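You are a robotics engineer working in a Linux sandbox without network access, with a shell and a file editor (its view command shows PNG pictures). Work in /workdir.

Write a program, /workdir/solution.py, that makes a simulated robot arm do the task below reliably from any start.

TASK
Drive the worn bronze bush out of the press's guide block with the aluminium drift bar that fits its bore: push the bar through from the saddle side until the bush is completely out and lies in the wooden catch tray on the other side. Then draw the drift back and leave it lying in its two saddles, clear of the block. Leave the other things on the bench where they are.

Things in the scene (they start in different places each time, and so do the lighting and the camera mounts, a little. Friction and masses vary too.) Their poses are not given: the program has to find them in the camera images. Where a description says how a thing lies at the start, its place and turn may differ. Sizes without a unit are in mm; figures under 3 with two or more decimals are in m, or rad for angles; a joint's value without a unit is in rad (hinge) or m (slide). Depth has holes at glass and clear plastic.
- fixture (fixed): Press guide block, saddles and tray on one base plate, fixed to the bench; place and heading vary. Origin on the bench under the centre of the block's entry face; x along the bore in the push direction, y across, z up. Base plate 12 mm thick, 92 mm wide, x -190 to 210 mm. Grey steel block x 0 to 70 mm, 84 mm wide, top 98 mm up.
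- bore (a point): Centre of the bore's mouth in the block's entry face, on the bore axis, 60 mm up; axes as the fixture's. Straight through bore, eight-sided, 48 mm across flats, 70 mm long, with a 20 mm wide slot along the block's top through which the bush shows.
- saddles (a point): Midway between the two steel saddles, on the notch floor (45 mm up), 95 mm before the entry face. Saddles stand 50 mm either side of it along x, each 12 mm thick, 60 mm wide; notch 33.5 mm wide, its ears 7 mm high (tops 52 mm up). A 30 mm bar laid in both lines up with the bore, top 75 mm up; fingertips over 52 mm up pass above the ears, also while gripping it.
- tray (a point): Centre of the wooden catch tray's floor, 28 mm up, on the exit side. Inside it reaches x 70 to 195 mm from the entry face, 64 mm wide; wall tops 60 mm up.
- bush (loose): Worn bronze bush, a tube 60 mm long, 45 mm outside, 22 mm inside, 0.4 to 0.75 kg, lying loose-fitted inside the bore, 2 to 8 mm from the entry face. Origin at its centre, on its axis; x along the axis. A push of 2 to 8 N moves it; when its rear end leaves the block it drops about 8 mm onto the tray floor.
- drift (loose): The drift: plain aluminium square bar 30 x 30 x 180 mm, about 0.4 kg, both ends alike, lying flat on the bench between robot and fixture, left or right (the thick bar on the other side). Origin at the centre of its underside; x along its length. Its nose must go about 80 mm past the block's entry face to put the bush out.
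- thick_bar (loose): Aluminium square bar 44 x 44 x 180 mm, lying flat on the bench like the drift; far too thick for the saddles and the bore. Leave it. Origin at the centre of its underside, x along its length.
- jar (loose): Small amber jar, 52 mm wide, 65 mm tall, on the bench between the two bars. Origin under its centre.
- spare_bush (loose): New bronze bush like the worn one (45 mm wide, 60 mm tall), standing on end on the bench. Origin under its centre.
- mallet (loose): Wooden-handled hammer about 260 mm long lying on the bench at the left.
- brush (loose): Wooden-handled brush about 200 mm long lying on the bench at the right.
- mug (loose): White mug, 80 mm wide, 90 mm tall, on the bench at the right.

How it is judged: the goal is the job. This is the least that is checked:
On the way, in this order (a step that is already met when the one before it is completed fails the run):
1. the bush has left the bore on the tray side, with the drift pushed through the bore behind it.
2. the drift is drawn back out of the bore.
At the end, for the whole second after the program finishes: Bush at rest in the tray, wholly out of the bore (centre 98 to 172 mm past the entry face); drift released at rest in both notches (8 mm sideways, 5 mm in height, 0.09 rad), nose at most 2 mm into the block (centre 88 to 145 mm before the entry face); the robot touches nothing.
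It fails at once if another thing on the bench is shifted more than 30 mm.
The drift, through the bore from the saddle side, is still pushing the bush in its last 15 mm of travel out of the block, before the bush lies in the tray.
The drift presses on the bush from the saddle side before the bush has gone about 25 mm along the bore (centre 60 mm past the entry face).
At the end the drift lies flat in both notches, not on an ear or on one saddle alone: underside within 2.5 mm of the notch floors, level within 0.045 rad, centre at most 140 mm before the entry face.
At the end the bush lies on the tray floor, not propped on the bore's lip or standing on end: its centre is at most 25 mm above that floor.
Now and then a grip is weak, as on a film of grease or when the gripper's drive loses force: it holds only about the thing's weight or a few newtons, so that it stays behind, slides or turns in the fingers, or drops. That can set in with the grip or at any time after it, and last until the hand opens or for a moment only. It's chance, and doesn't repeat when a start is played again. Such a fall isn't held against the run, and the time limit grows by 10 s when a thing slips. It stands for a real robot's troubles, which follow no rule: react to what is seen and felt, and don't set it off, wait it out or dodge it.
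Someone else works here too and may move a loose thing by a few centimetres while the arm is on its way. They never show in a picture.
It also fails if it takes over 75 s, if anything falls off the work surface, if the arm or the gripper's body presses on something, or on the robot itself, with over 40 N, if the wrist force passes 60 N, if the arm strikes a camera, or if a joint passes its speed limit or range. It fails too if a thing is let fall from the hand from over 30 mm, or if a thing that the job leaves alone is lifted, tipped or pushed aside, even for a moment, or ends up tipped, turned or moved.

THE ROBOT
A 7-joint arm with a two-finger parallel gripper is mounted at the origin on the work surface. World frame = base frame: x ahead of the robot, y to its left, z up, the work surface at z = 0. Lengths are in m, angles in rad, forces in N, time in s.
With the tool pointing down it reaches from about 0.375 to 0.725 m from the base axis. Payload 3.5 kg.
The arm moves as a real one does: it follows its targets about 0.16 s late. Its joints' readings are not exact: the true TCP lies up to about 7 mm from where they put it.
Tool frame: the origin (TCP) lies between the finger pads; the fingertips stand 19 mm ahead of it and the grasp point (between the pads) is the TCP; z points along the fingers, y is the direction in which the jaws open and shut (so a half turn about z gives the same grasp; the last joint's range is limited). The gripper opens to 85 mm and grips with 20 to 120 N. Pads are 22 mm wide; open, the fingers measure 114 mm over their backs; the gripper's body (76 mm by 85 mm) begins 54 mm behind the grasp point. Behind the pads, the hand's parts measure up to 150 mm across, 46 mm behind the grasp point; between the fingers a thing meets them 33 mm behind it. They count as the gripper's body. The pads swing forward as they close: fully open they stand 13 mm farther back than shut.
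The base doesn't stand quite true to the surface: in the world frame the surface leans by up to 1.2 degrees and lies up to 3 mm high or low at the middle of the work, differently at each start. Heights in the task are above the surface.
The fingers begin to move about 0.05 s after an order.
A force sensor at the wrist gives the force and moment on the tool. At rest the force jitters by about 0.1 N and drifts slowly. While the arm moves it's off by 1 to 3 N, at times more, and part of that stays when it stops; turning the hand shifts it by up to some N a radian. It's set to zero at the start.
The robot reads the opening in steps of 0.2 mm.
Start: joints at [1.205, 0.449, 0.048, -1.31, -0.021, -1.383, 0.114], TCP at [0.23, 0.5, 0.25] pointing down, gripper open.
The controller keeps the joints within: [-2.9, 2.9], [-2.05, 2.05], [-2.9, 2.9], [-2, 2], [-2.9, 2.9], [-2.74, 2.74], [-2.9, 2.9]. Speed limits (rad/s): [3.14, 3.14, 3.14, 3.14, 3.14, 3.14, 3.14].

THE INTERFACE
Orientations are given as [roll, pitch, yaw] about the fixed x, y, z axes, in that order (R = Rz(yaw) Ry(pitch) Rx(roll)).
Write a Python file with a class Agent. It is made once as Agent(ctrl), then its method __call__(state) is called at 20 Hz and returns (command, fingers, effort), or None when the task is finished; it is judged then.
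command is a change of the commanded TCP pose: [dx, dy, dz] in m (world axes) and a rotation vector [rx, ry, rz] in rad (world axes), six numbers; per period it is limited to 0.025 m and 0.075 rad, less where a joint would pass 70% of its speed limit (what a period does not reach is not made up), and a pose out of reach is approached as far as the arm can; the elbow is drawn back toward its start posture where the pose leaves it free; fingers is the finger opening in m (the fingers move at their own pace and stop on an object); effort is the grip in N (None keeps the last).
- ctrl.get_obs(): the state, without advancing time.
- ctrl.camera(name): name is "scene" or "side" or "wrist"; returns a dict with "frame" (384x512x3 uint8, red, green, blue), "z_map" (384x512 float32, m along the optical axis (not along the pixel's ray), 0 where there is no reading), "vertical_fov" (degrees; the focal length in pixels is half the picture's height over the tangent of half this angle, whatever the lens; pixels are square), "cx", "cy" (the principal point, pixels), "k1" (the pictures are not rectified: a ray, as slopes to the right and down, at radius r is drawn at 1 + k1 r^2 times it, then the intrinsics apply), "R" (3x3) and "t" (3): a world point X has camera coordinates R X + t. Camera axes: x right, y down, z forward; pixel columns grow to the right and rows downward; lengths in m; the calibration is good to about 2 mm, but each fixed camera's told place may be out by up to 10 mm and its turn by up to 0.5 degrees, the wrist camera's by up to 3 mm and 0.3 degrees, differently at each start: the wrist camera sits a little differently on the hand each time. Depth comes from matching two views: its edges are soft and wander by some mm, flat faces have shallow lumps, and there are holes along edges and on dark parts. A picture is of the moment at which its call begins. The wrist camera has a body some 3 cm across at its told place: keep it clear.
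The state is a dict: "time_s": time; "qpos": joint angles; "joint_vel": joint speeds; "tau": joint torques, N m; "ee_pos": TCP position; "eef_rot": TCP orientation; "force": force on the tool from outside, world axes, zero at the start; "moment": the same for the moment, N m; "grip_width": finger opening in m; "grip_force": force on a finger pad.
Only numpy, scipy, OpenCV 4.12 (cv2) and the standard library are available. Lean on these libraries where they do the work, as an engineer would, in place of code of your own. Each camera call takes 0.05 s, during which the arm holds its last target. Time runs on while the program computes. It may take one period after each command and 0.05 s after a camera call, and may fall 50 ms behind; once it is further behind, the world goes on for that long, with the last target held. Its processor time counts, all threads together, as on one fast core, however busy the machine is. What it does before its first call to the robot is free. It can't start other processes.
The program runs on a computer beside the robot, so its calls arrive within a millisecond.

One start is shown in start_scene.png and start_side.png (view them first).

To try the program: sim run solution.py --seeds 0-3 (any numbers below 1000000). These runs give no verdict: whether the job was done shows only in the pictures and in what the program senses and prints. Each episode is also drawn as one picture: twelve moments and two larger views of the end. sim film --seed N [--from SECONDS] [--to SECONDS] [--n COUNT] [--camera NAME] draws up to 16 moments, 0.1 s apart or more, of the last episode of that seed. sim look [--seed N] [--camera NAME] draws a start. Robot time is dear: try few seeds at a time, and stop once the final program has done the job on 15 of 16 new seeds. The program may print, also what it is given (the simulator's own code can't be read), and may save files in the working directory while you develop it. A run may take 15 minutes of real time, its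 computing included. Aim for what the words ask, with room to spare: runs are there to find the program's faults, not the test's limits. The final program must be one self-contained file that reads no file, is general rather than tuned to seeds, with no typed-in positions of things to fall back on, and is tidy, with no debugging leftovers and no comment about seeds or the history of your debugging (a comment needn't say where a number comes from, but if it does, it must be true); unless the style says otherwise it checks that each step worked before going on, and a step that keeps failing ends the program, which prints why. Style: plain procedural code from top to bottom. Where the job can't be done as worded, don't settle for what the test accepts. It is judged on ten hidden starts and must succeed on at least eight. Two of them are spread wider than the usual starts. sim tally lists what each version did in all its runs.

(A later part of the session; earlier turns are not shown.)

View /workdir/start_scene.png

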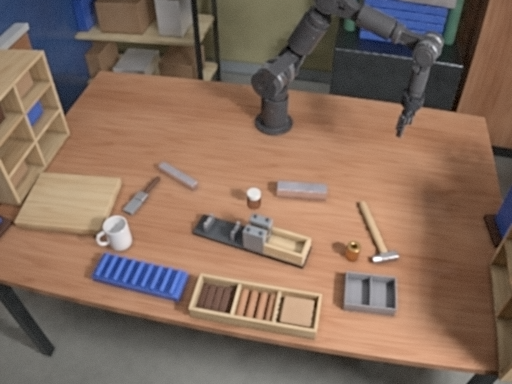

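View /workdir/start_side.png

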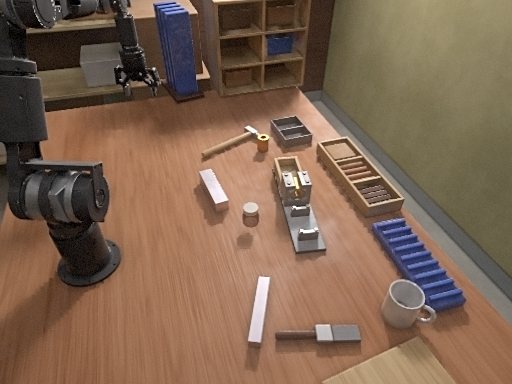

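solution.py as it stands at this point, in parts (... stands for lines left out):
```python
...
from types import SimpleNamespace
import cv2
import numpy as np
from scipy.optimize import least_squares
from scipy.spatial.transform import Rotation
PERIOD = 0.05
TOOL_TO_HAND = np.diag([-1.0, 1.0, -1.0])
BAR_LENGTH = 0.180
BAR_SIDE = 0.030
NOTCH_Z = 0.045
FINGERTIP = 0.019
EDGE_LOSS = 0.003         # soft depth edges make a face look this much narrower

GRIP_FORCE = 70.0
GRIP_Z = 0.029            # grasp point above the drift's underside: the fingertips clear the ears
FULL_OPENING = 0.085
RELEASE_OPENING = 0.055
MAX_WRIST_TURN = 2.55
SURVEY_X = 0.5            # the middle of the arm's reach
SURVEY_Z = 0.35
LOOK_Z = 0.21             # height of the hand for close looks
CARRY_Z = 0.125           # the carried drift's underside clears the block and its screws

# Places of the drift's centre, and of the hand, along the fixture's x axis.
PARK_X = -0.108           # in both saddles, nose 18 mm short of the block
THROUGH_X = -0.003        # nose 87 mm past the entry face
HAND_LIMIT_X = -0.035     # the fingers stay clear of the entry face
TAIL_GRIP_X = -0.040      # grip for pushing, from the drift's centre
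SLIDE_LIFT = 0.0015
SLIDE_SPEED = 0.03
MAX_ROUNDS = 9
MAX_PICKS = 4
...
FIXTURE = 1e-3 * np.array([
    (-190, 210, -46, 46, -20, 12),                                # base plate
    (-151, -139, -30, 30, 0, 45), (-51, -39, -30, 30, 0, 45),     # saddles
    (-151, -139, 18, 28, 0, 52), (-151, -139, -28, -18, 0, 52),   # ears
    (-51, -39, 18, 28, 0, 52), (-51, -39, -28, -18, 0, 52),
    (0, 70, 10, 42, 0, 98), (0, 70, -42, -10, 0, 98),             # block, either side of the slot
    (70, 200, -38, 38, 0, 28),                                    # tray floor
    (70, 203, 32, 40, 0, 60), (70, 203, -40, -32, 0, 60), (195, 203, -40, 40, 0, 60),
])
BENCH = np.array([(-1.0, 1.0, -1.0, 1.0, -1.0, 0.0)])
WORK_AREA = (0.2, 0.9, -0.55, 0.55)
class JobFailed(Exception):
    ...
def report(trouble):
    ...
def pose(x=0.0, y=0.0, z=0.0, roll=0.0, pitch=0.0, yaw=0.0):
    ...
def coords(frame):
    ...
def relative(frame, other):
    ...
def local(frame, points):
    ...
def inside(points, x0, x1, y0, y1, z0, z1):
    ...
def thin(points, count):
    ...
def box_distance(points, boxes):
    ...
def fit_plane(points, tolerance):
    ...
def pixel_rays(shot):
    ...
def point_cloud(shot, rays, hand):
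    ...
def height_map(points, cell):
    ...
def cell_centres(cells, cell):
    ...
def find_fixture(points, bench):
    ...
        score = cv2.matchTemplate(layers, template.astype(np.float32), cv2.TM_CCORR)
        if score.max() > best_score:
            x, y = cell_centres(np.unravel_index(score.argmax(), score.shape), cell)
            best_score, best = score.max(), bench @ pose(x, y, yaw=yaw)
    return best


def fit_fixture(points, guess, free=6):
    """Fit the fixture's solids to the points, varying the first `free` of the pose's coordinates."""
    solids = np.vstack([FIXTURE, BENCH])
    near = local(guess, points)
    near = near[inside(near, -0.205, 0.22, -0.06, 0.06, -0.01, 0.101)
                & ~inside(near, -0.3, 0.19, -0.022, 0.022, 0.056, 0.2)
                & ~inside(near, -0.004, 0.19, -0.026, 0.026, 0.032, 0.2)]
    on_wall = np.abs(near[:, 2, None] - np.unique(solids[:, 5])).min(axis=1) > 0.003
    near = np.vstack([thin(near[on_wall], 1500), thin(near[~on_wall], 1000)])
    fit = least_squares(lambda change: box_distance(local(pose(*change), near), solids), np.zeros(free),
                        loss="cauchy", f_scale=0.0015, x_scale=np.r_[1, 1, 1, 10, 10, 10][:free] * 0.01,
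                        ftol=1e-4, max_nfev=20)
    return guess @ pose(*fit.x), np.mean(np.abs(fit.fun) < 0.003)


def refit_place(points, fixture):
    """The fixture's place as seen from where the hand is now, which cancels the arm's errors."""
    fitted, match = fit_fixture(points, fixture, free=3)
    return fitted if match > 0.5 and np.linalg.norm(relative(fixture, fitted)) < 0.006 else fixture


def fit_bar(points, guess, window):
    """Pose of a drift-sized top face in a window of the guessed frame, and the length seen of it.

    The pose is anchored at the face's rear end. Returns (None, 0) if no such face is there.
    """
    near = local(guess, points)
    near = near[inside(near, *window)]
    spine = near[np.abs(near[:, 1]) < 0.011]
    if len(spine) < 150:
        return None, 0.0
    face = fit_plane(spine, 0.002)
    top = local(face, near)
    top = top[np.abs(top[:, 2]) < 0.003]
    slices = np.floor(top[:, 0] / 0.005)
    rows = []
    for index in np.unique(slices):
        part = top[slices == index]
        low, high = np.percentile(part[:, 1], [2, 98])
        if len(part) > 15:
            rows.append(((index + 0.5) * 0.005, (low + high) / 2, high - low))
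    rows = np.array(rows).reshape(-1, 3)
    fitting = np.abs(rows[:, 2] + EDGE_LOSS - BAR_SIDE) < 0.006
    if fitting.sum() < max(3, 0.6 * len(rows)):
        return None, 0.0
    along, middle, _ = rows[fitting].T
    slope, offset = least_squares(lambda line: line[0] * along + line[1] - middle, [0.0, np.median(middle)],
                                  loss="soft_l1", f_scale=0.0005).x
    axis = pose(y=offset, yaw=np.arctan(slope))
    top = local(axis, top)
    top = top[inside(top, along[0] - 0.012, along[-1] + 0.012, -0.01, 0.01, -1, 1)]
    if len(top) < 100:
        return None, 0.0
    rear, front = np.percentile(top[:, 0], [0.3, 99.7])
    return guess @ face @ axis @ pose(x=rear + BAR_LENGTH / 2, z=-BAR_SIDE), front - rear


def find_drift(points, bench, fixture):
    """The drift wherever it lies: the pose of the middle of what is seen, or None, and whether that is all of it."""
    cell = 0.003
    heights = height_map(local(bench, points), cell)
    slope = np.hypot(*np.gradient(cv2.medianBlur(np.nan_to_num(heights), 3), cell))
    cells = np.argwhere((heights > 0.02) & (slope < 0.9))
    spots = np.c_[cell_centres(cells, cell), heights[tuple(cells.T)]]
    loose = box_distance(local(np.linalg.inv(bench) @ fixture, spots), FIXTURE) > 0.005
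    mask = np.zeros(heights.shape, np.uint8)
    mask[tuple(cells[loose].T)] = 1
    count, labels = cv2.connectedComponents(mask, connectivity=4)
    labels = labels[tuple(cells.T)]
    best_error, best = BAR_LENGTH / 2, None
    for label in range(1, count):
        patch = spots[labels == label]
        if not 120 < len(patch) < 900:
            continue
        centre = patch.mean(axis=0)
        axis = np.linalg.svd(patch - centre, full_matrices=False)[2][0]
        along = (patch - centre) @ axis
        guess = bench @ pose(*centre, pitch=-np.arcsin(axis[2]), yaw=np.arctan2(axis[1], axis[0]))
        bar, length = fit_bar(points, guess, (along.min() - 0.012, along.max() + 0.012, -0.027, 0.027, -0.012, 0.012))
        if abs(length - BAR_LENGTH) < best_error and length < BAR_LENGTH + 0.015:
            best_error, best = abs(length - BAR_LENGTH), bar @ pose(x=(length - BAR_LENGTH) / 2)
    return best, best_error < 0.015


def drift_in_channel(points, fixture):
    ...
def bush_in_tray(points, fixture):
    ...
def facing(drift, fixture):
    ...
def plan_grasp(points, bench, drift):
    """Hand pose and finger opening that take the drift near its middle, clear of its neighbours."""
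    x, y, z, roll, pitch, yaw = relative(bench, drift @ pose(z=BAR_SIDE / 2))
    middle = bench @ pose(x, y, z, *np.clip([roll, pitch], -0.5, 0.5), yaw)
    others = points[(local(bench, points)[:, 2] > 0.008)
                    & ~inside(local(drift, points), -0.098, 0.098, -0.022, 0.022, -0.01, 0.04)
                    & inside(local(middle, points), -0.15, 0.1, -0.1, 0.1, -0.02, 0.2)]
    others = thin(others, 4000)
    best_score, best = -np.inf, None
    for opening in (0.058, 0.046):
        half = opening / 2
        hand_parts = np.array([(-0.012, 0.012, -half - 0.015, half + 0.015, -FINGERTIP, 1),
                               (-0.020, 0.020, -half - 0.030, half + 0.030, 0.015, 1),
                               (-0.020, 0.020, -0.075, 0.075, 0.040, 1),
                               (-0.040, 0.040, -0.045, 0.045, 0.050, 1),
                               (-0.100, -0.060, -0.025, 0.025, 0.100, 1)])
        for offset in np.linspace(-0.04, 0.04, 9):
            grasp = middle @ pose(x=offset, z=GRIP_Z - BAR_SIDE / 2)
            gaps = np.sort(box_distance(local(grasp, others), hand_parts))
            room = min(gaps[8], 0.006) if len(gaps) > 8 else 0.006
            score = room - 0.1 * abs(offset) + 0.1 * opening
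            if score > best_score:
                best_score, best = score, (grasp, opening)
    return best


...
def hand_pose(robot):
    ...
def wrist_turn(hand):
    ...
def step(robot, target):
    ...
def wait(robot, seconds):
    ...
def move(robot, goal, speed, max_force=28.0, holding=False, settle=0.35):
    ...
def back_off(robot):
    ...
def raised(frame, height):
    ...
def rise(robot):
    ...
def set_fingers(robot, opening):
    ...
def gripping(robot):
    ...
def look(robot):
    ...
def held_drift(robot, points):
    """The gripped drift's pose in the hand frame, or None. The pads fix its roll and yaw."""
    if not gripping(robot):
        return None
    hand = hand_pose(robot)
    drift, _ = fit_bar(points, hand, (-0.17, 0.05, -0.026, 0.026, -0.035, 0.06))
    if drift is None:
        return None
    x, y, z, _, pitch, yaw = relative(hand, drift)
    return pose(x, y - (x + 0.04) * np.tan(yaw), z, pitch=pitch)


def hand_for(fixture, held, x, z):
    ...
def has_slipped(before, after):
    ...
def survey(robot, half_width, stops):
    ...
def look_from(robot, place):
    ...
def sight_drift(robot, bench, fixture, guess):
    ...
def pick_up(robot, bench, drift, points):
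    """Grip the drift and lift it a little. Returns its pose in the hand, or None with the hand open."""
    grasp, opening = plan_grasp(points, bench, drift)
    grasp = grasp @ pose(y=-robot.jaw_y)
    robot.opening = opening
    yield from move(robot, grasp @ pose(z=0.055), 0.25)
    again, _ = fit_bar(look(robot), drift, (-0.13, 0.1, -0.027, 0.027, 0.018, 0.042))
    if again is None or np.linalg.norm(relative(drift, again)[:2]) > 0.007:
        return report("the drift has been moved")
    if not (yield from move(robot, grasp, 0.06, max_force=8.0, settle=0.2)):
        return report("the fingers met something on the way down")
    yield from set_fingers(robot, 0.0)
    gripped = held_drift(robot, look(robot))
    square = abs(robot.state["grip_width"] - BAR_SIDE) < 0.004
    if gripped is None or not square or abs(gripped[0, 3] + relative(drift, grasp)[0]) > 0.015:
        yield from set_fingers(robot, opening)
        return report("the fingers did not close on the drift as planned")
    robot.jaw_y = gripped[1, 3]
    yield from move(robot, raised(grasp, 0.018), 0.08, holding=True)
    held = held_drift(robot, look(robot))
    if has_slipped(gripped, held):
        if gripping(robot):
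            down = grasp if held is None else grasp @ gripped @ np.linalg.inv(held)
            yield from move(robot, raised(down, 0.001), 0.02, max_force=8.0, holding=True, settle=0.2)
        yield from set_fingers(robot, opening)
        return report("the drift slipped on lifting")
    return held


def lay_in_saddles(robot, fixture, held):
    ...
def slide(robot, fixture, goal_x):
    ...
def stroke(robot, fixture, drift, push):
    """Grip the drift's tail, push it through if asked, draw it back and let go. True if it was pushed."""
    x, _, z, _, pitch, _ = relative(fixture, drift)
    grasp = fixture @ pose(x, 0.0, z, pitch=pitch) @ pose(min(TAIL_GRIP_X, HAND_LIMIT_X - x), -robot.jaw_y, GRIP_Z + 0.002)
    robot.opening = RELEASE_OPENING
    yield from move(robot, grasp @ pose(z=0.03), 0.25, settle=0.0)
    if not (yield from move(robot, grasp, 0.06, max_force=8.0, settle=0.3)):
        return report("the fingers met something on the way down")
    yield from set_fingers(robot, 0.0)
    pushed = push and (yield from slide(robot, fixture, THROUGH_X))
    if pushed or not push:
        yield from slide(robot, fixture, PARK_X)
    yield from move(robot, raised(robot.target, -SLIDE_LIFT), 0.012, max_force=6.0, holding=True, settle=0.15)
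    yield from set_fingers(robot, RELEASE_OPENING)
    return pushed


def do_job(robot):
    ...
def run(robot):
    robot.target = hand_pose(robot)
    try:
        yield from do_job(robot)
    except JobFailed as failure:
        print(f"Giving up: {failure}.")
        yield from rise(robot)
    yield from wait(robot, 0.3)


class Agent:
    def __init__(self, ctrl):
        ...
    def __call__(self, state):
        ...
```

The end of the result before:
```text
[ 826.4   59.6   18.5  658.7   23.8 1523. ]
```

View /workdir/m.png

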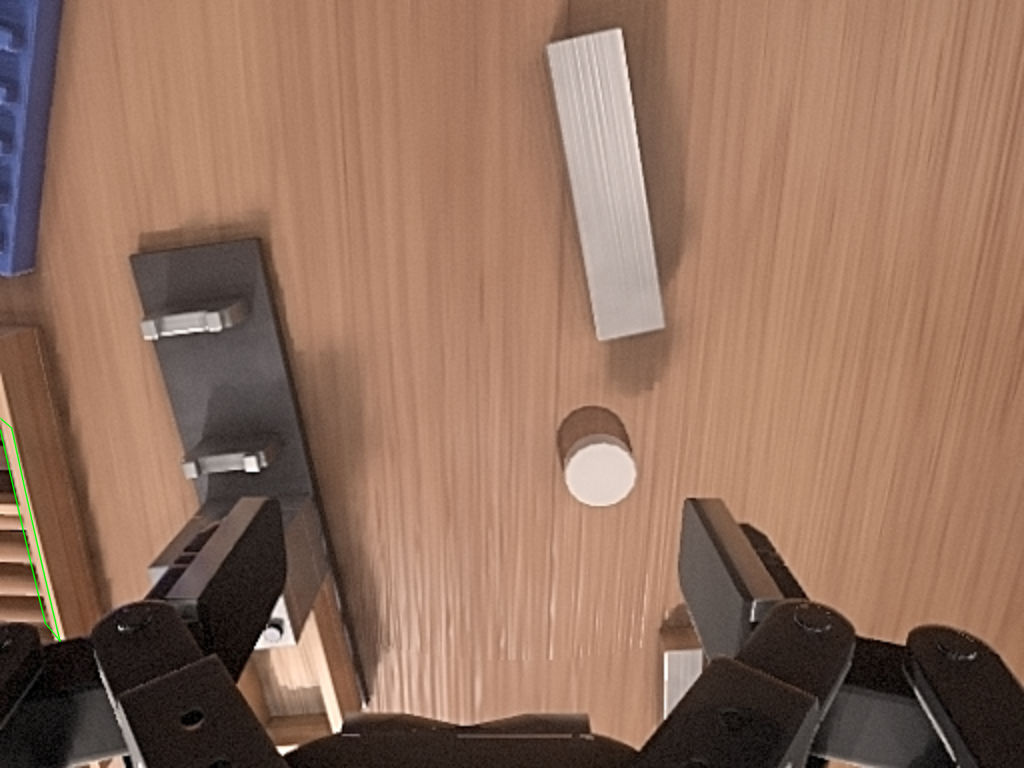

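```bash
cd /workdir; python3 - <<'E'
s=open('solution.py').read()
def rep(a,b):
    global s
    assert s.count(a)>=1,a
    s=s.replace(a,b)
rep("    cells = np.argwhere((heights > 0.02) & (slope < 0.9))\n","    cells = np.argwhere((heights > 0.02) & (slope < 0.9))\n")
rep('''        if not 120 < len(patch) < 900:
            continue
        centre = patch.mean(axis=0)
''','''        centre = patch.mean(axis=0)
        if not 120 < len(patch) < 900 or np.hypot(*centre[:2]) > MAX_REACH:
            continue
''')
rep("MAX_WRIST_TURN = 2.55\n","MAX_WRIST_TURN = 2.55\nMAX_REACH = 0.76\n")
open('solution.py','w').write(s)
E
cat > inj2.py <<'E'

_sl=slide;_st2=step;_D=dict(n=0,at=None)
def slide(robot,fixture,goal_x):
    _D['n']+=1
    if _D['n']==1: _D['k']=int(abs(fixture[0,3])*1e3)%3
    k=_D['k']
    delay={1:[0.8,2.3,2.9][k],3:[0.3,1.6,2.0][k]}.get(_D['n'])
    _D['at']=None if delay is None else robot.state['time_s']+delay
    if delay: print('INJECT loose grip after',delay)
    r=yield from _sl(robot,fixture,goal_x)
    _D['at']=None
    return r
def step(robot,target):
    keep=robot.opening
    if _D['at'] and _D['at']<robot.state['time_s']<_D['at']+1.5: robot.opening=0.031
    yield from _st2(robot,target)
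    robot.opening=keep
E
cat solution.py foot.py inj2.py > dev_slip.py; time sim run dev_slip.py --seeds 15-17 | grep -v "fit_fixture"
```

```text
seed 15: ran (53.09 s, 0.34 s of it while the program computed)
  peaks (forces smoothed over 0.04 s; joint_speed as a share of its limit): {'wrist_N': 15.79, 'joint_speed': 0.39}
  printed:
    6.1 #2 find_drift (array([ 417. ,  -75.1,    2. ,    8.7,   10.7, -929.3]), True)
    7.99 #3 drift_in_channel None
    9.49 #4 find_drift (array([ 416.7,  -73.1,    1.2,   16.7,   13.5, -936.7]), True)
    9.49 #4 plan_grasp (array([-0.,  0., 29.,  0.,  0.,  0.]), 0.058)
    12.49 #6 held_drift (array([  0.6,  -2.9, -29.5,   0. ,  -1.1,   0. ]), 28.4, 72)
    13.29 #7 held_drift (array([  0.6,  -2.9, -29.6,   0. ,  -0.3,   0. ]), 28.4, 70)
    15.79 #8 held_drift (array([  0.6,  -3. , -29.8,   0. ,   0.5,   0. ]), 28.4, 70)
    16.99 #9 held_drift (array([  0.6,  -2.8, -29.8,   0. ,   0.5,   0. ]), 28.4, 70)
    20.84 #10 drift_in_channel [-109.5    0.6   44.7    3.2    0.4   -4.5]
    INJECT loose grip after 0.8
    23.24 #11 held_drift (array([ 41.1,  -2.7, -31.6,   0. ,  -2.4,   0. ]), 28.2, 74)
    27.79 #12 held_drift (array([ -4.6,  -2.7, -34.1,   0. ,  -2. ,   0. ]), 28.1, 71)
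    Trying again: the drift slid in the fingers.
    27.89 #12 back_off [-1.3 -3.4  5.8]
    30.39 #13 drift_in_channel [-50.8  -0.4  44.6   2.1   0.5  -9.2]
    32.69 #14 held_drift (array([ 40.5,  -2.4, -31.6,   0. ,   0.2,   0. ]), 28.2, 74)
    35.29 #15 held_drift (array([ 40.3,  -2.3, -32. ,   0. ,   6.5,   0. ]), 28.2, 72)
    INJECT loose grip after 0.3
    35.34 #16 held_drift (array([ 40.2,  -2.4, -32. ,   0. ,   7.4,   0. ]), 28.2, 72)
    39.69 #17 held_drift (array([110.6,  -0.2, -35.2,   0. ,  28.4,   0. ]), 28.2, 71)
    Trying again: the drift slid in the fingers.
    40.09 #17 back_off [0.2 0.6 6.5]
    43.09 #18 bush_in_tray True
    44.39 #19 drift_in_channel [-72.7  -0.1  44.7   2.7   0.5  -9.9]
    46.69 #20 held_drift (array([ 39. ,  -2.4, -31.5,   0. ,  -0.6,   0. ]), 28.2, 74)
    48.74 #21 held_drift (array([ 40. ,  -2.4, -33.9,   0. ,   0.2,   0. ]), 29.4, 21)
    51.44 #22 drift_in_channel [-106.3   -0.5   44.8   -7.2    1.3   -7.6]
    Done: the bush lies in the tray and the drift in its saddles.
    /workdir/d/r_4055255.pkl
seed 16: ran (53.35 s, 0.35 s of it while the program computed)
  peaks (forces smoothed over 0.04 s; joint_speed as a share of its limit): {'wrist_N': 18.03, 'joint_speed': 0.31}; upsets: ['drift was moved 20 mm at 8.8 s']
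  printed:
    6.1 #2 find_drift (array([ 351.5, -240.8,   12.8,   13.2,   11.5, 1384.5]), True)
    8.05 #3 drift_in_channel None
    9.7 #4 find_drift (array([ 371. , -246. ,   11. ,    1.9,    9.4, 1380.2]), True)
    9.7 #4 plan_grasp (array([ 0.,  0., 29., -0.,  0.,  0.]), 0.058)
    12.7 #6 held_drift (array([  0.6,  -0.6, -29.4,   0. ,  -1. ,   0. ]), 28.4, 73)
    13.5 #7 held_drift (array([  0.7,  -0.4, -29.6,   0. ,  -1.6,   0. ]), 28.4, 70)
    16.15 #8 held_drift (array([  1.1,  -0.5, -29.7,   0. ,  -0.5,   0. ]), 28.4, 70)
    17.35 #9 held_drift (array([  1. ,  -0.5, -29.6,   0. ,  -1. ,   0. ]), 28.4, 70)
    21.2 #10 drift_in_channel [-106.8    0.6   44.6   -2.9    1.7   -3.9]
    INJECT loose grip after 2.3
    23.6 #11 held_drift (array([ 38.2,  -0.2, -31.8,   0. ,  -2.4,   0. ]), 28.2, 75)
    28.05 #12 held_drift (array([ -5.3,  -0.5, -33.9,   0. ,   0.2,   0. ]), 28.1, 72)
    Trying again: the drift slid in the fingers.
    28.25 #12 back_off [-0.9 -1.4  6.3]
    30.75 #13 drift_in_channel [-46.   -0.5  44.6  -8.7   2.1  -3.6]
    33.05 #14 held_drift (array([ 38.9,  -0.2, -31.4,   0. , -17.5,   0. ]), 28.2, 73)
    35.5 #15 held_drift (array([ 38.8,  -0.2, -32. ,   0. ,  -3.6,   0. ]), 28.2, 72)
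    INJECT loose grip after 1.6
    35.55 #16 held_drift (array([ 38.9,  -0.2, -32.1,   0. ,  -3.1,   0. ]), 28.2, 72)
    39.9 #17 held_drift (array([111.2,   1.2, -34.3,   0. ,  25.3,   0. ]), 28.2, 71)
    Trying again: the drift slid in the fingers.
    43.05 #18 bush_in_tray True
    44.35 #19 drift_in_channel [-65.   -0.   44.5  -5.7   3.5   2.5]
    46.7 #20 held_drift (array([ 39.2,  -0.2, -31.7,   0. ,  -1.8,   0. ]), 28.2, 74)
    49.0 #21 held_drift (array([ 39.1,  -0.1, -32.2,   0. ,   6.4,   0. ]), 28.2, 72)
    51.7 #22 drift_in_channel [-106.4   -0.6   44.6   -4.3    2.9   -8.1]
    Done: the bush lies in the tray and the drift in its saddles.
    /workdir/d/r_4054944.pkl
seed 17: ran (53.25 s, 0.4 s of it while the program computed)
  peaks (forces smoothed over 0.04 s; joint_speed as a share of its limit): {'wrist_N': 18.96, 'joint_speed': 0.32}
  printed:
    6.1 #2 find_drift (array([ 351. , -237.6,    3.5,   -4.9,  -11. , 1269.1]), True)
    7.9 #3 drift_in_channel None
    9.5 #4 find_drift (array([ 349.5, -238.1,    1.9,    4.2,  -16.3, 1265.5]), True)
    9.5 #4 plan_grasp (array([ 0.,  0., 29.,  0.,  0.,  0.]), 0.058)
    12.5 #6 held_drift (array([  2.9,  -0.8, -29.5,   0. ,   0.5,   0. ]), 28.4, 73)
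    13.3 #7 held_drift (array([  2.9,  -0.7, -29.7,   0. ,   1.6,   0. ]), 28.4, 70)
    16.0 #8 held_drift (array([  3.2,  -0.7, -29.9,   0. ,   1.3,   0. ]), 28.4, 70)
    17.2 #9 held_drift (array([  3.2,  -0.5, -29.9,   0. ,   1.9,   0. ]), 28.4, 70)
    21.0 #10 drift_in_channel [-108.8    0.6   44.7    7.2    1.7   -1.5]
    INJECT loose grip after 0.8
    23.4 #11 held_drift (array([ 40.4,  -0.3, -31.8,   0. ,  -3.5,   0. ]), 28.2, 73)
    28.05 #12 held_drift (array([ -3. ,  -0.4, -34.1,   0. ,  -3.3,   0. ]), 28.1, 73)
    Trying again: the drift slid in the fingers.
    28.15 #12 back_off [ 0.4 -2.6  6.2]
    30.65 #13 drift_in_channel [-48.5  -0.8  44.6  -0.6   1.7 -14.5]
    32.9 #14 held_drift (array([ 41.3,   0.1, -31.6,   0. ,  -4.2,   0. ]), 28.2, 74)
    35.4 #15 held_drift (array([ 39.7,  -0.5, -33.9,   0. ,  37.2,   0. ]), 28.4, 64)
    INJECT loose grip after 0.3
    35.45 #16 held_drift (array([ 39.7,  -0.4, -33.9,   0. ,  36.7,   0. ]), 28.4, 64)
    39.85 #17 held_drift (array([109.9,   1.8, -39.6,   0. ,  58.8,   0. ]), 28.1, 71)
    Trying again: the drift slid in the fingers.
    40.35 #17 back_off [-0.1  1.2  5.7]
    43.35 #18 bush_in_tray True
    44.65 #19 drift_in_channel [-76.9   0.2  44.5   1.5   2.   -6. ]
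    46.95 #20 held_drift (array([ 40. ,  -0.4, -31.8,   0. ,  -1.6,   0. ]), 28.2, 73)
    48.9 #21 held_drift (array([ 39.6,  -0.1, -32.2,   0. ,   4.5,   0. ]), 28.2, 71)
    51.6 #22 drift_in_channel [-108.1   -0.3   44.6    3.2    2.7   -9.1]
    Done: the bush lies in the tray and the drift in its saddles.
    /workdir/d/r_4053202.pkl
seed 15 drawn, picture: /workdir/pics/film_25_15.png
seed 16 drawn, picture: /workdir/pics/film_25_16.png
seed 17 drawn, picture: /workdir/pics/film_25_17.png
3 run

real	1m45.307s
user	0m0.034s
sys	0m0.017s
```

```bash
cd /workdir; python3 - <<'E'
s=open('solution.py').read()
def rep(a,b):
    global s
    assert s.count(a)>=1,a
    s=s.replace(a,b)
rep('''    x, y, z, _, pitch, yaw = relative(hand, drift)
''','''    x, y, z, _, pitch, yaw = relative(hand, drift)
    if x - BAR_LENGTH / 2 > -0.02:  # the rear end is hidden between the fingers
        return None
''')
rep('''        print(f"Giving up: {failure}.")
        yield from rise(robot)
''','''        print(f"Giving up: {failure}.")
''')
rep('''    grasp = fixture @ pose(x, 0.0, z, pitch=pitch) @ pose(min(TAIL_GRIP_X, HAND_LIMIT_X - x), -robot.jaw_y, GRIP_Z + 0.002)
''','''    tail = pose(min(TAIL_GRIP_X, HAND_LIMIT_X - x), -robot.jaw_y, GRIP_Z + 0.002)
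    grasp = fixture @ pose(x, 0.0, z, pitch=pitch) @ tail
''')
rep('''    """The drift wherever it lies: the pose of the middle of what is seen, or None, and whether that is all of it."""''','''    """Pose of the drift wherever it lies (None if unseen), and whether all of it is in view."""''')
rep("    robot.jaw_y = gripped[1, 3]\n","    robot.jaw_y = gripped[1, 3]  # where the camera, mounted a little off, sees the middle of the jaws\n")
rep("    on_wall = np.abs(","    # Points on upright faces are few but fix the place and heading, so they get most of the sample.\n    on_wall = np.abs(")
rep("    near = local(guess, points)\n    near = near[inside(near, -0.205","    near = local(guess, points)\n    # The drift and the bush may be anywhere along the bore's axis: leave that space out.\n    near = near[inside(near, -0.205")
rep("        hand_parts = np.array([","        # Pads, finger links, knuckles, body and camera, each taken to reach upward without end.\n        hand_parts = np.array([")
rep('''    """Fit the fixture's solids to the points, varying the first `free` of the pose's coordinates."""''','''    """Fixture pose fitted in its first `free` coordinates, and the share of points that agree with it."""''')
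open('solution.py','w').write(s)
E
awk 'length>120{print FILENAME": "FNR}' solution.py; sed -n '/^# -* arm and hand/,$p' solution.py
```

```bash
cd /workdir; sim run solution.py --seeds 100-107
```

```text
# ---------------------------------------------------------------- arm and hand

def hand_pose(robot):
    frame = pose(*robot.state["ee_pos"], *robot.state["eef_rot"])
    frame[:3, :3] = frame[:3, :3] @ TOOL_TO_HAND
    return frame


def wrist_turn(hand):
    """Roughly the angle of the last joint for these hand coordinates."""
    return (hand[5] - np.arctan2(hand[1], hand[0])) % (2 * np.pi) - np.pi


def step(robot, target):
    """Command the target pose for one period."""
    turn = Rotation.from_matrix(target[:3, :3] @ robot.target[:3, :3].T).as_rotvec()
    command = np.r_[target[:3, 3] - robot.target[:3, 3], turn]
    robot.target = target
    yield command, robot.opening, GRIP_FORCE


def wait(robot, seconds):
    for _ in range(round(seconds / PERIOD)):
        yield from step(robot, robot.target)


def move(robot, goal, speed, max_force=28.0, holding=False, settle=0.35):
    """Move in a straight line. Stops and returns False on a contact or if a held drift is lost.

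    Contact is judged against the force reading last taken while nothing was pressing on the hand.
    """
    start, end = coords(robot.target), coords(goal)
    for hand in (start, end):
        hand[5] = np.arctan2(hand[1], hand[0]) + np.pi + wrist_turn(hand)
    change = end - start
    periods = max(np.linalg.norm(change[:3]) / speed, np.linalg.norm(change[3:]) / min(1.3, 10 * speed)) / PERIOD
    ramp = 8 if speed > 0.15 else 4
    shares = np.convolve(np.ones(int(periods) + 1), np.ones(ramp))
    shares = np.r_[np.cumsum(shares) / shares.sum(), np.ones(round(settle / PERIOD))]
    if not holding:
        robot.free_force = robot.state["force"].copy()
    for share in shares:
        yield from step(robot, pose(*(start + share * change)))
        if np.linalg.norm(robot.state["force"] - robot.free_force) > max_force:
            yield from back_off(robot)
            return False
        if holding and not gripping(robot):
            yield from wait(robot, 0.3)
            return False
    return True


def back_off(robot):
    """Take the target, which runs ahead of the arm, back to where the arm is."""
    here = hand_pose(robot)
    start, change = robot.target, relative(robot.target, here)
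    periods = int(max(np.linalg.norm(change[:3]) / 0.02, np.linalg.norm(change[3:]) / 0.06)) + 1
    for period in range(periods):
        yield from step(robot, start @ pose(*(change * (period + 1) / periods)))
    yield from wait(robot, 0.3)


def raised(frame, height):
    return pose(z=height) @ frame


def rise(robot):
    """Go straight up to the looking height and open wide, out of the camera's way."""
    if robot.target[2, 3] < LOOK_Z - 0.03:
        yield from move(robot, raised(robot.target, LOOK_Z - 0.02 - robot.target[2, 3]), 0.25, settle=0.0)
    robot.opening = FULL_OPENING


def set_fingers(robot, opening):
    """Order an opening and wait until the fingers have stopped."""
    robot.opening = opening
    yield from wait(robot, 0.2)
    for _ in range(30):
        before = robot.state["grip_width"]
        yield from wait(robot, 0.1)
        if abs(robot.state["grip_width"] - before) < 0.0005:
            return


def gripping(robot):
    return abs(robot.state["grip_width"] - BAR_SIDE) < 0.013


def look(robot):
    """Points seen by the wrist camera now."""
    robot.state = robot.ctrl.get_obs()
    shot = robot.ctrl.camera("wrist")
    if robot.rays is None:
        robot.rays = pixel_rays(shot)
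    return point_cloud(shot, robot.rays, hand_pose(robot))


def held_drift(robot, points):
    """The gripped drift's pose in the hand frame, or None. The pads fix its roll and yaw."""
    if not gripping(robot):
        return None
    hand = hand_pose(robot)
    drift, _ = fit_bar(points, hand, (-0.17, 0.05, -0.026, 0.026, -0.035, 0.06))
    if drift is None:
        return None
    x, y, z, _, pitch, yaw = relative(hand, drift)
    if x - BAR_LENGTH / 2 > -0.02:  # the rear end is hidden between the fingers
        return None
    return pose(x, y - (x + 0.04) * np.tan(yaw), z, pitch=pitch)


def hand_for(fixture, held, x, z):
    """The hand pose that puts the held drift in line with the bore, at this place and height."""
    return fixture @ pose(x, 0.0, z) @ np.linalg.inv(held)


def has_slipped(before, after):
    if after is None:
        return True
    change = relative(before, after)
    return np.linalg.norm(change[:3]) > 0.004 or abs(change[4]) > 0.06


# ---------------------------------------------------------------- steps of the job

def survey(robot, half_width, stops):
    """Look over the bench within reach, from the side the hand is on to the other."""
    yield from rise(robot)
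    clouds, errors = [], []
    for y in np.copysign(half_width, robot.target[1, 3]) * np.linspace(1, -1, stops):
        yield from move(robot, pose(SURVEY_X, y, SURVEY_Z, yaw=np.pi / 2), 0.4, settle=0.45)
        clouds.append(look(robot))
        errors.append(relative(robot.target, hand_pose(robot)))
    # Commands are relative, so the target's absolute pose is learnt from where the arm comes to rest.
    robot.target = robot.target @ pose(*np.mean(errors, axis=0))
    return np.vstack(clouds)


def look_from(robot, place):
    yield from rise(robot)
    yield from move(robot, place, 0.35, settle=0.4)
    points = look(robot)
    if np.linalg.norm(relative(robot.target, hand_pose(robot))[:3]) > 0.006:
        # The place may be out of reach: go on from where the arm has got to.
        yield from wait(robot, 0.4)
        robot.target = hand_pose(robot)
    return points


def sight_drift(robot, bench, fixture, guess):
    """Hover over the drift, surveying the bench if it isn't where guessed. Returns it and the points."""
    for attempt in range(4):
        if guess is None or attempt == 2:
            guess, _ = find_drift((yield from survey(robot, 0.36, 4)), bench, fixture)
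        if guess is not None:
            x, y, _, _, _, yaw = coords(facing(guess, fixture))
            points = yield from look_from(robot, pose(x, y, LOOK_Z, yaw=yaw))
            guess, whole = find_drift(points, bench, fixture)
            if whole:
                return facing(guess, fixture), points
    raise JobFailed("the drift is nowhere to be seen")


def pick_up(robot, bench, drift, points):
    """Grip the drift and lift it a little. Returns its pose in the hand, or None with the hand open."""
    grasp, opening = plan_grasp(points, bench, drift)
    grasp = grasp @ pose(y=-robot.jaw_y)
    robot.opening = opening
    yield from move(robot, grasp @ pose(z=0.055), 0.25)
    again, _ = fit_bar(look(robot), drift, (-0.13, 0.1, -0.027, 0.027, 0.018, 0.042))
    if again is None or np.linalg.norm(relative(drift, again)[:2]) > 0.007:
        return report("the drift has been moved")
    if not (yield from move(robot, grasp, 0.06, max_force=8.0, settle=0.2)):
        return report("the fingers met something on the way down")
    yield from set_fingers(robot, 0.0)
    gripped = held_drift(robot, look(robot))
    square = abs(robot.state["grip_width"] - BAR_SIDE) < 0.004
    if gripped is None or not square or abs(gripped[0, 3] + relative(drift, grasp)[0]) > 0.015:
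        yield from set_fingers(robot, opening)
        return report("the fingers did not close on the drift as planned")
    robot.jaw_y = gripped[1, 3]  # where the camera, mounted a little off, sees the middle of the jaws
    yield from move(robot, raised(grasp, 0.018), 0.08, holding=True)
    held = held_drift(robot, look(robot))
    if has_slipped(gripped, held):
        if gripping(robot):
            down = grasp if held is None else grasp @ gripped @ np.linalg.inv(held)
            yield from move(robot, raised(down, 0.001), 0.02, max_force=8.0, holding=True, settle=0.2)
        yield from set_fingers(robot, opening)
        return report("the drift slipped on lifting")
    return held


def lay_in_saddles(robot, fixture, held):
    """Carry the held drift over everything on the bench, lay it in the notches and let go."""
    up = raised(robot.target, max(hand_for(fixture, held, PARK_X, CARRY_Z)[2, 3] - robot.target[2, 3], 0.0))
    yield from move(robot, up, 0.2, holding=True, settle=0.0)
    for height, speed in ((CARRY_Z, 0.3), (NOTCH_Z + 0.015, 0.12)):
        goal = hand_for(fixture, held, PARK_X, height)
        arrived = gripping(robot) and (yield from move(robot, goal, speed, max_force=15.0, holding=True, settle=0.45))
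        if not gripping(robot):
            return report("the drift fell from the hand")
        if arrived:
            robot.free_force = robot.state["force"].copy()
        elif height == CARRY_Z:
            raise JobFailed("the way to the saddles is blocked")
        points = look(robot)
        seen = held_drift(robot, points)
        held = held if seen is None else seen
    fixture = refit_place(points, fixture)
    for height, speed, settle in ((NOTCH_Z + 0.010, 0.04, 0.1), (NOTCH_Z - 0.0005, 0.012, 0.2)):
        goal = hand_for(fixture, held, PARK_X, height)
        yield from move(robot, goal, speed, max_force=6.0, holding=True, settle=settle)
    yield from set_fingers(robot, RELEASE_OPENING)


def slide(robot, fixture, goal_x):
    """Slide the gripped drift along the bore's axis, just off the notch floors. True if it got there."""
    points = look(robot)
    held = held_drift(robot, points)
    if held is None:
        return report("the drift is not in the fingers")
    drift = hand_pose(robot) @ held
    fixture = refit_place(points, fixture)
    reach = min(goal_x, HAND_LIMIT_X + held[0, 3])
    for x, speed, settle in ((relative(fixture, drift)[0], 0.02, 0.1), (reach, SLIDE_SPEED, 0.3)):
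        goal = hand_for(fixture, held, x, NOTCH_Z + SLIDE_LIFT)
        if not (yield from move(robot, goal, speed, holding=True, settle=settle)):
            return report("the drift jammed" if gripping(robot) else "the fingers slid off the drift")
    held = held_drift(robot, look(robot))
    if held is None or abs(relative(fixture, hand_pose(robot) @ held)[0] - goal_x) > 0.005:
        return report("the drift slid in the fingers")
    return True


def stroke(robot, fixture, drift, push):
    """Grip the drift's tail, push it through if asked, draw it back and let go. True if it was pushed."""
    x, _, z, _, pitch, _ = relative(fixture, drift)
    tail = pose(min(TAIL_GRIP_X, HAND_LIMIT_X - x), -robot.jaw_y, GRIP_Z + 0.002)
    grasp = fixture @ pose(x, 0.0, z, pitch=pitch) @ tail
    robot.opening = RELEASE_OPENING
    yield from move(robot, grasp @ pose(z=0.03), 0.25, settle=0.0)
    if not (yield from move(robot, grasp, 0.06, max_force=8.0, settle=0.3)):
        return report("the fingers met something on the way down")
    yield from set_fingers(robot, 0.0)
    pushed = push and (yield from slide(robot, fixture, THROUGH_X))
    if pushed or not push:
        yield from slide(robot, fixture, PARK_X)
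    yield from move(robot, raised(robot.target, -SLIDE_LIFT), 0.012, max_force=6.0, holding=True, settle=0.15)
    yield from set_fingers(robot, RELEASE_OPENING)
    return pushed


def do_job(robot):
    points = yield from survey(robot, 0.28, 3)
    bench = fit_plane(points, 0.003)
    fixture, match = fit_fixture(points, find_fixture(points, bench))
    if match < 0.6:
        raise JobFailed("the fixture was not found")
    guess, _ = find_drift(points, bench, fixture)

    # Each round looks at the saddles and takes the next step from what it sees there.
    bush_out = False
    for _ in range(MAX_ROUNDS):
        points = yield from look_from(robot, fixture @ pose(-0.085, 0.0, LOOK_Z + 0.02))
        fixture, _ = fit_fixture(points, fixture)
        drift = drift_in_channel(points, fixture)
        if drift is None:
            for _ in range(MAX_PICKS):
                guess, points = yield from sight_drift(robot, bench, fixture, guess)
                held = yield from pick_up(robot, bench, guess, points)
                if held is not None:
                    break
            else:
                raise JobFailed("the drift could not be picked up")
            yield from lay_in_saddles(robot, fixture, held)
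            guess = hand_pose(robot)
        elif bush_out and abs(relative(fixture, drift)[0] - PARK_X) < 0.012:
            print("Done: the bush lies in the tray and the drift in its saddles.")
            return
        elif (yield from stroke(robot, fixture, drift, push=not bush_out)):
            bush_out = bush_in_tray((yield from look_from(robot, fixture @ pose(0.08, 0.0, LOOK_Z))), fixture)
            if not bush_out:
                report("the bush is not in the tray")
    raise JobFailed("the drift could not be parked" if bush_out else "the bush could not be driven out")


def run(robot):
    robot.target = hand_pose(robot)
    try:
        yield from do_job(robot)
    except JobFailed as failure:
        print(f"Giving up: {failure}.")
    yield from wait(robot, 0.3)


class Agent:
    def __init__(self, ctrl):
        self.robot = SimpleNamespace(ctrl=ctrl, state=None, target=None, opening=FULL_OPENING,
                                     free_force=np.zeros(3), rays=None, jaw_y=0.0)
        self.commands = run(self.robot)

    def __call__(self, state):
        self.robot.state = state
        return next(self.commands, None)
```

```text
seed 100: ran (39.33 s, 0.33 s of it while the program computed)
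  peaks (forces smoothed over 0.04 s; joint_speed as a share of its limit): {'wrist_N': 13.11, 'joint_speed': 0.31}
  printed:
    Done: the bush lies in the tray and the drift in its saddles.
seed 101: ran (38.63 s, 0.33 s of it while the program computed)
  peaks (forces smoothed over 0.04 s; joint_speed as a share of its limit): {'wrist_N': 19.89, 'joint_speed': 0.32}
  printed:
    Done: the bush lies in the tray and the drift in its saddles.
seed 102: ran (38.74 s, 0.34 s of it while the program computed)
  peaks (forces smoothed over 0.04 s; joint_speed as a share of its limit): {'wrist_N': 15.62, 'joint_speed': 0.31}; upsets: ['drift was moved 26 mm at 8.7 s']
  printed:
    Done: the bush lies in the tray and the drift in its saddles.
seed 103: ran (38.73 s, 0.33 s of it while the program computed)
  peaks (forces smoothed over 0.04 s; joint_speed as a share of its limit): {'wrist_N': 20.18, 'joint_speed': 0.31}; upsets: ['drift was moved 18 mm at 8.8 s']
  printed:
    Done: the bush lies in the tray and the drift in its saddles.
seed 104: ran (38.25 s, 0.35 s of it while the program computed)
  peaks (forces smoothed over 0.04 s; joint_speed as a share of its limit): {'wrist_N': 13.17, 'joint_speed': 0.31}
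  printed:
    Done: the bush lies in the tray and the drift in its saddles.
seed 105: ran (38.02 s, 0.32 s of it while the program computed)
  peaks (forces smoothed over 0.04 s; joint_speed as a share of its limit): {'wrist_N': 17.44, 'joint_speed': 0.45}; upsets: ['drift was moved 29 mm at 8.9 s']
  printed:
    Done: the bush lies in the tray and the drift in its saddles.
seed 106: ran (39.32 s, 0.32 s of it while the program computed)
  peaks (forces smoothed over 0.04 s; joint_speed as a share of its limit): {'wrist_N': 14.48, 'joint_speed': 0.32}
  printed:
    Done: the bush lies in the tray and the drift in its saddles.
seed 107: ran (38.74 s, 0.34 s of it while the program computed)
  peaks (forces smoothed over 0.04 s; joint_speed as a share of its limit): {'wrist_N': 14.39, 'joint_speed': 0.37}
  printed:
    Done: the bush lies in the tray and the drift in its saddles.
seed 100 drawn, picture: /workdir/pics/film_33_100.png
seed 101 drawn, picture: /workdir/pics/film_33_101.png
seed 102 drawn, picture: /workdir/pics/film_33_102.png
seed 103 drawn, picture: /workdir/pics/film_33_103.png
seed 104 drawn, picture: /workdir/pics/film_33_104.png
seed 105 drawn, picture: /workdir/pics/film_33_105.png
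seed 106 drawn, picture: /workdir/pics/film_33_106.png
seed 107 drawn, picture: /workdir/pics/film_33_107.png
8 run
```

```bash
cd /workdir; sim run solution.py --seeds 108-115; python3 -c "
import cv2,glob,numpy as np
o=[]
for s in range(100,116):
    im=cv2.imread(glob.glob(f'pics/film_*_{s}.png')[0])[675:]
    t=np.hstack([im[20:450,200:400],cv2.resize(im[100:360,800:1040],(300,430))]);cv2.putText(t,str(s),(5,25),0,.8,(0,255,255),2);o.append(t)
cv2.imwrite('m.png',np.vstack([np.hstack(o[i:i+4]) for i in range(0,16,4)]))"; sim tally
```

View /workdir/m.png

```text
seed 108: ran (37.8 s, 0.35 s of it while the program computed)
  peaks (forces smoothed over 0.04 s; joint_speed as a share of its limit): {'wrist_N': 18.3, 'joint_speed': 0.32}; upsets: ['drift was moved 27 mm at 8.4 s']
  printed:
    Done: the bush lies in the tray and the drift in its saddles.
seed 109: ran (38.92 s, 0.37 s of it while the program computed)
  peaks (forces smoothed over 0.04 s; joint_speed as a share of its limit): {'wrist_N': 16.78, 'joint_speed': 0.32}
  printed:
    Done: the bush lies in the tray and the drift in its saddles.
seed 110: ran (45.42 s, 0.42 s of it while the program computed)
  peaks (forces smoothed over 0.04 s; joint_speed as a share of its limit): {'wrist_N': 17.71, 'joint_speed': 0.31}
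  printed:
    Trying again: the drift slipped on lifting.
    Done: the bush lies in the tray and the drift in its saddles.
seed 111: ran (38.33 s, 0.43 s of it while the program computed)
  peaks (forces smoothed over 0.04 s; joint_speed as a share of its limit): {'wrist_N': 17.97, 'joint_speed': 0.31}
  printed:
    Done: the bush lies in the tray and the drift in its saddles.
seed 112: ran (38.86 s, 0.41 s of it while the program computed)
  peaks (forces smoothed over 0.04 s; joint_speed as a share of its limit): {'wrist_N': 13.43, 'joint_speed': 0.31}
  printed:
    Done: the bush lies in the tray and the drift in its saddles.
seed 113: ran (38.35 s, 0.45 s of it while the program computed)
  peaks (forces smoothed over 0.04 s; joint_speed as a share of its limit): {'wrist_N': 18.71, 'joint_speed': 0.31}
  printed:
    Done: the bush lies in the tray and the drift in its saddles.
seed 114: ran (39.5 s, 0.4 s of it while the program computed)
  peaks (forces smoothed over 0.04 s; joint_speed as a share of its limit): {'wrist_N': 11.87, 'joint_speed': 0.32}
  printed:
    Done: the bush lies in the tray and the drift in its saddles.
seed 115: ran (39.13 s, 0.33 s of it while the program computed)
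  peaks (forces smoothed over 0.04 s; joint_speed as a share of its limit): {'wrist_N': 15.69, 'joint_speed': 0.44}
  printed:
    Done: the bush lies in the tray and the drift in its saddles.
seed 108 drawn, picture: /workdir/pics/film_41_108.png
seed 109 drawn, picture: /workdir/pics/film_41_109.png
seed 110 drawn, picture: /workdir/pics/film_41_110.png
seed 111 drawn, picture: /workdir/pics/film_41_111.png
seed 112 drawn, picture: /workdir/pics/film_41_112.png
seed 113 drawn, picture: /workdir/pics/film_41_113.png
seed 114 drawn, picture: /workdir/pics/film_41_114.png
seed 115 drawn, picture: /workdir/pics/film_41_115.png
8 run
version 1, p0.py: 4 runs, on seeds 0-3; peak wrist force 0 N, highest fall 0 mm, largest shift of a thing to be left alone 0 mm
version 2, p1.py: 2 runs, on seeds 0-1; peak wrist force 1 N, highest fall 0 mm, largest shift of a thing to be left alone 0 mm
version 3, dev.py: 2 runs, on seeds 0-1; peak wrist force 18 N, highest fall 1 mm, largest shift of a thing to be left alone 0 mm
version 4, dev.py: 6 runs, on seeds 2-7; peak wrist force 20 N, highest fall 1 mm, largest shift of a thing to be left alone 0 mm
version 5, dev_drop.py: 4 runs, on seeds 8-11; peak wrist force 20 N, highest fall 79 mm, largest shift of a thing to be left alone 2 mm
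version 6, dev_drop.py: 4 runs, on seeds 11-14; peak wrist force 22 N, highest fall 98 mm, largest shift of a thing to be left alone 0 mm
version 7, dev_slip.py: 3 runs, on seeds 15-17; peak wrist force 19 N, highest fall 1 mm, largest shift of a thing to be left alone 0 mm
version 8, solution.py as it stands: 16 runs, on seeds 100-115; peak wrist force 20 N, highest fall 1 mm, largest shift of a thing to be left alone 0 mm
```

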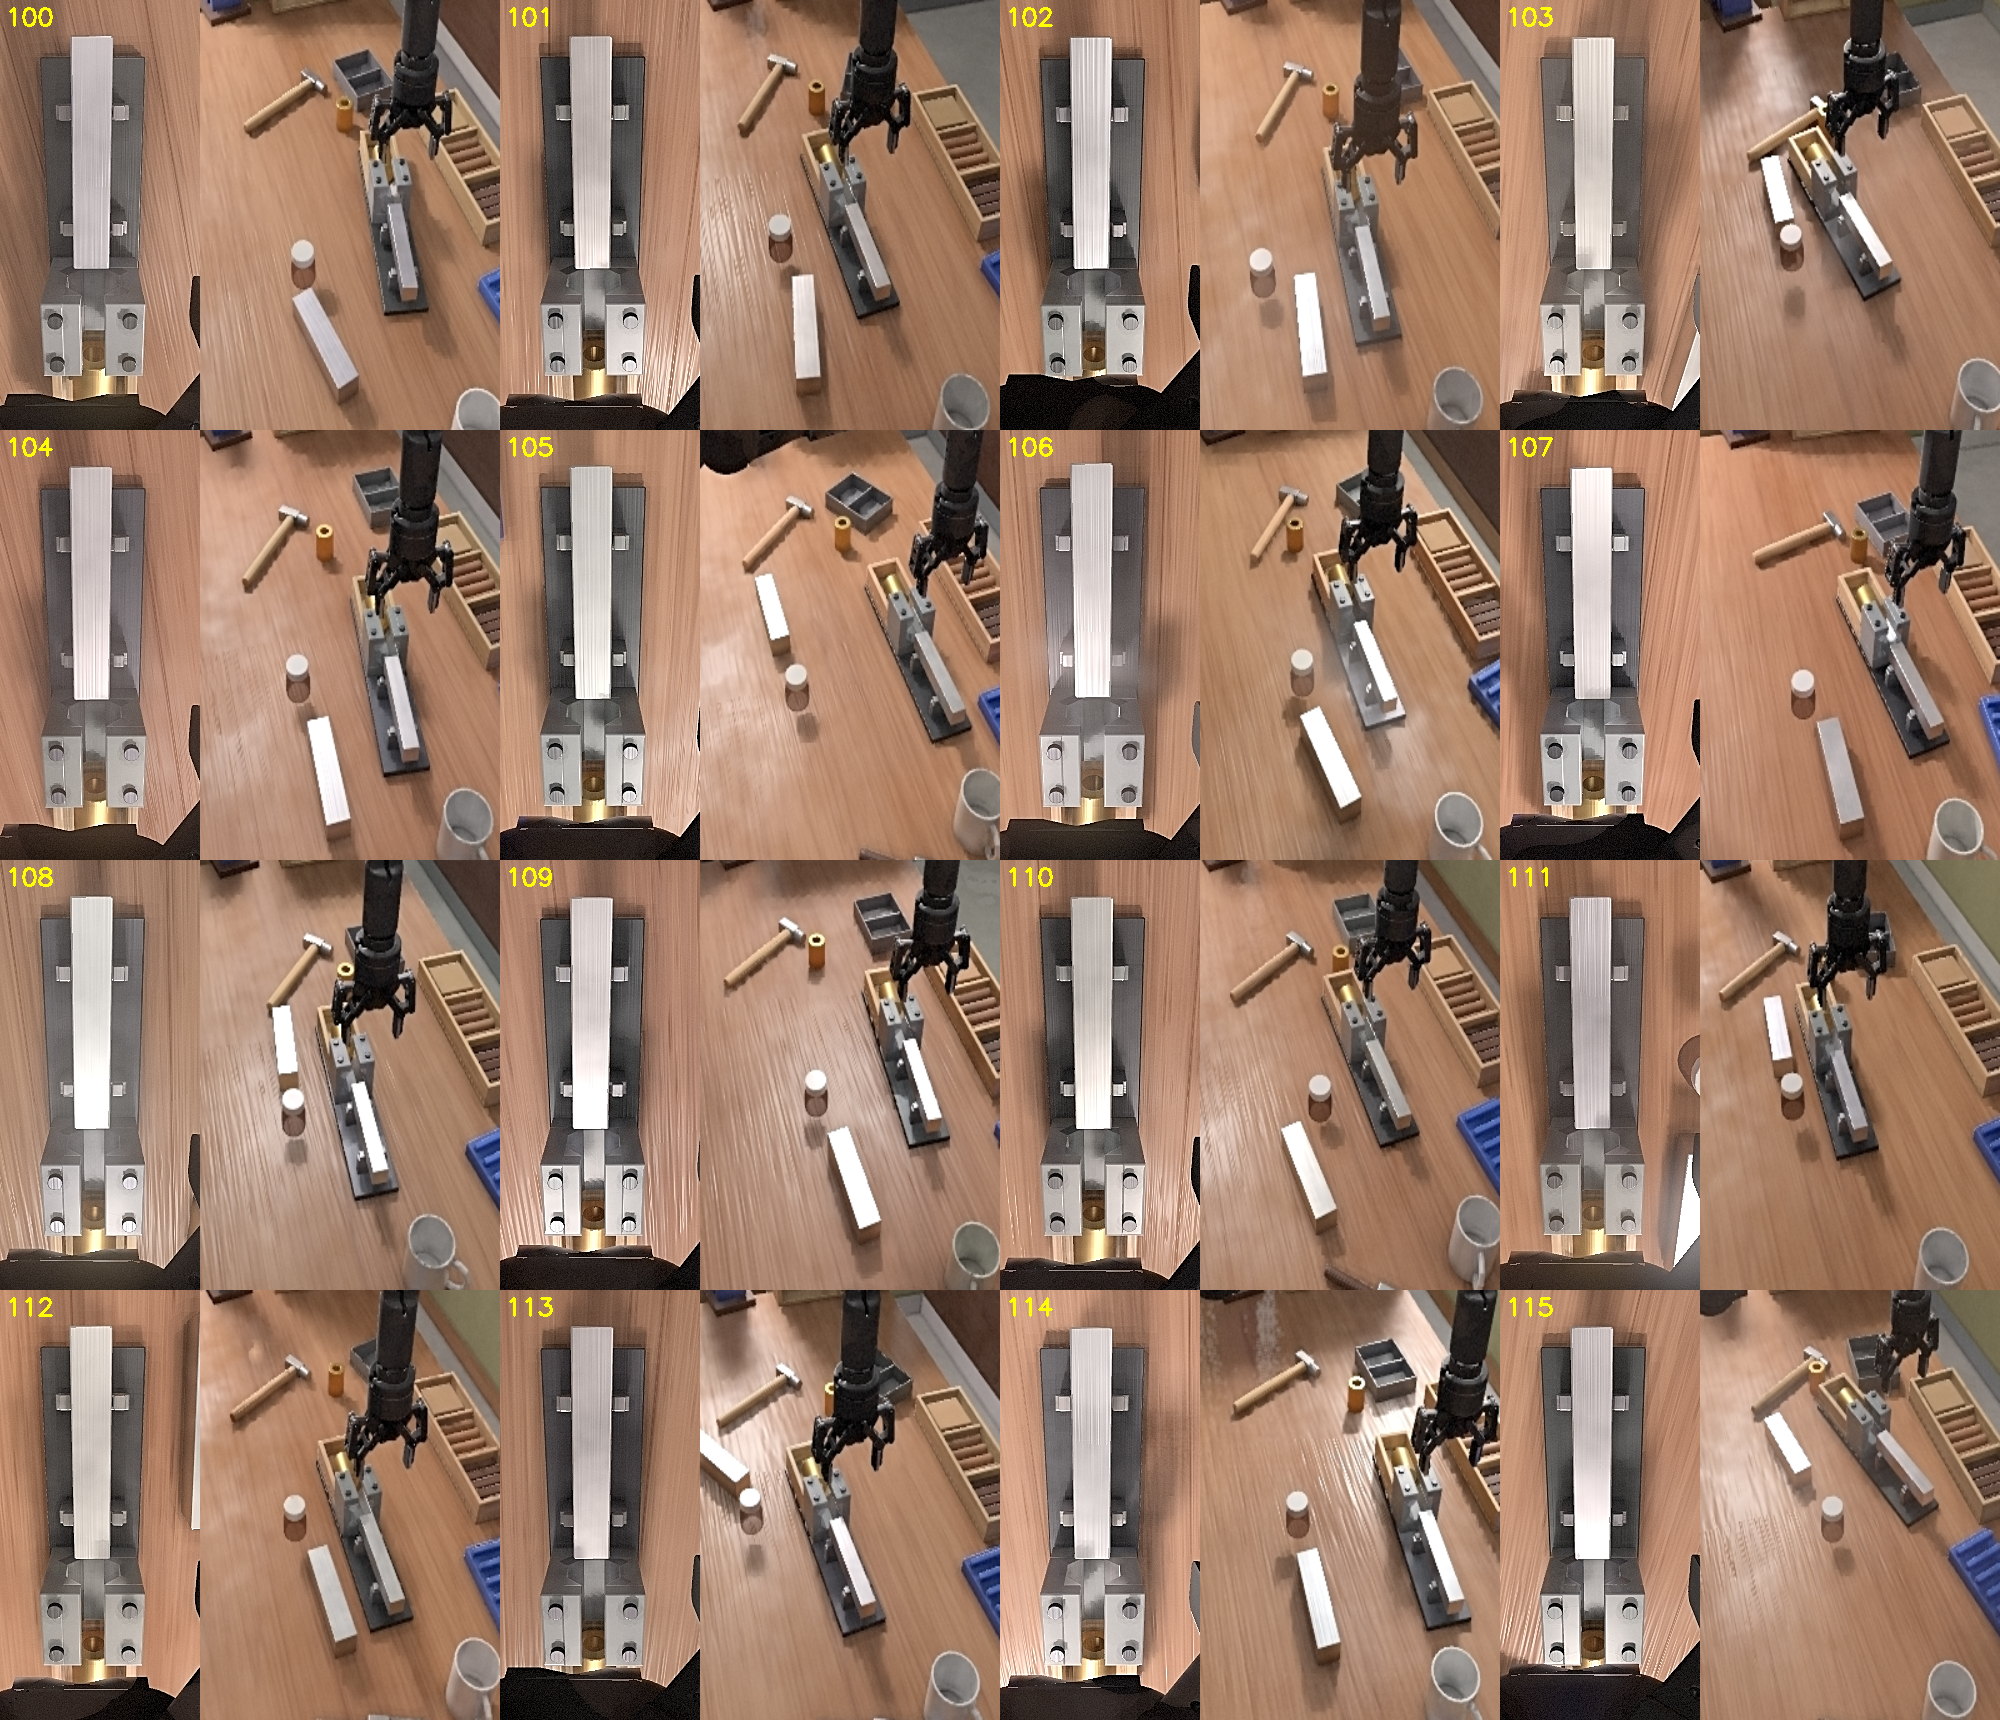

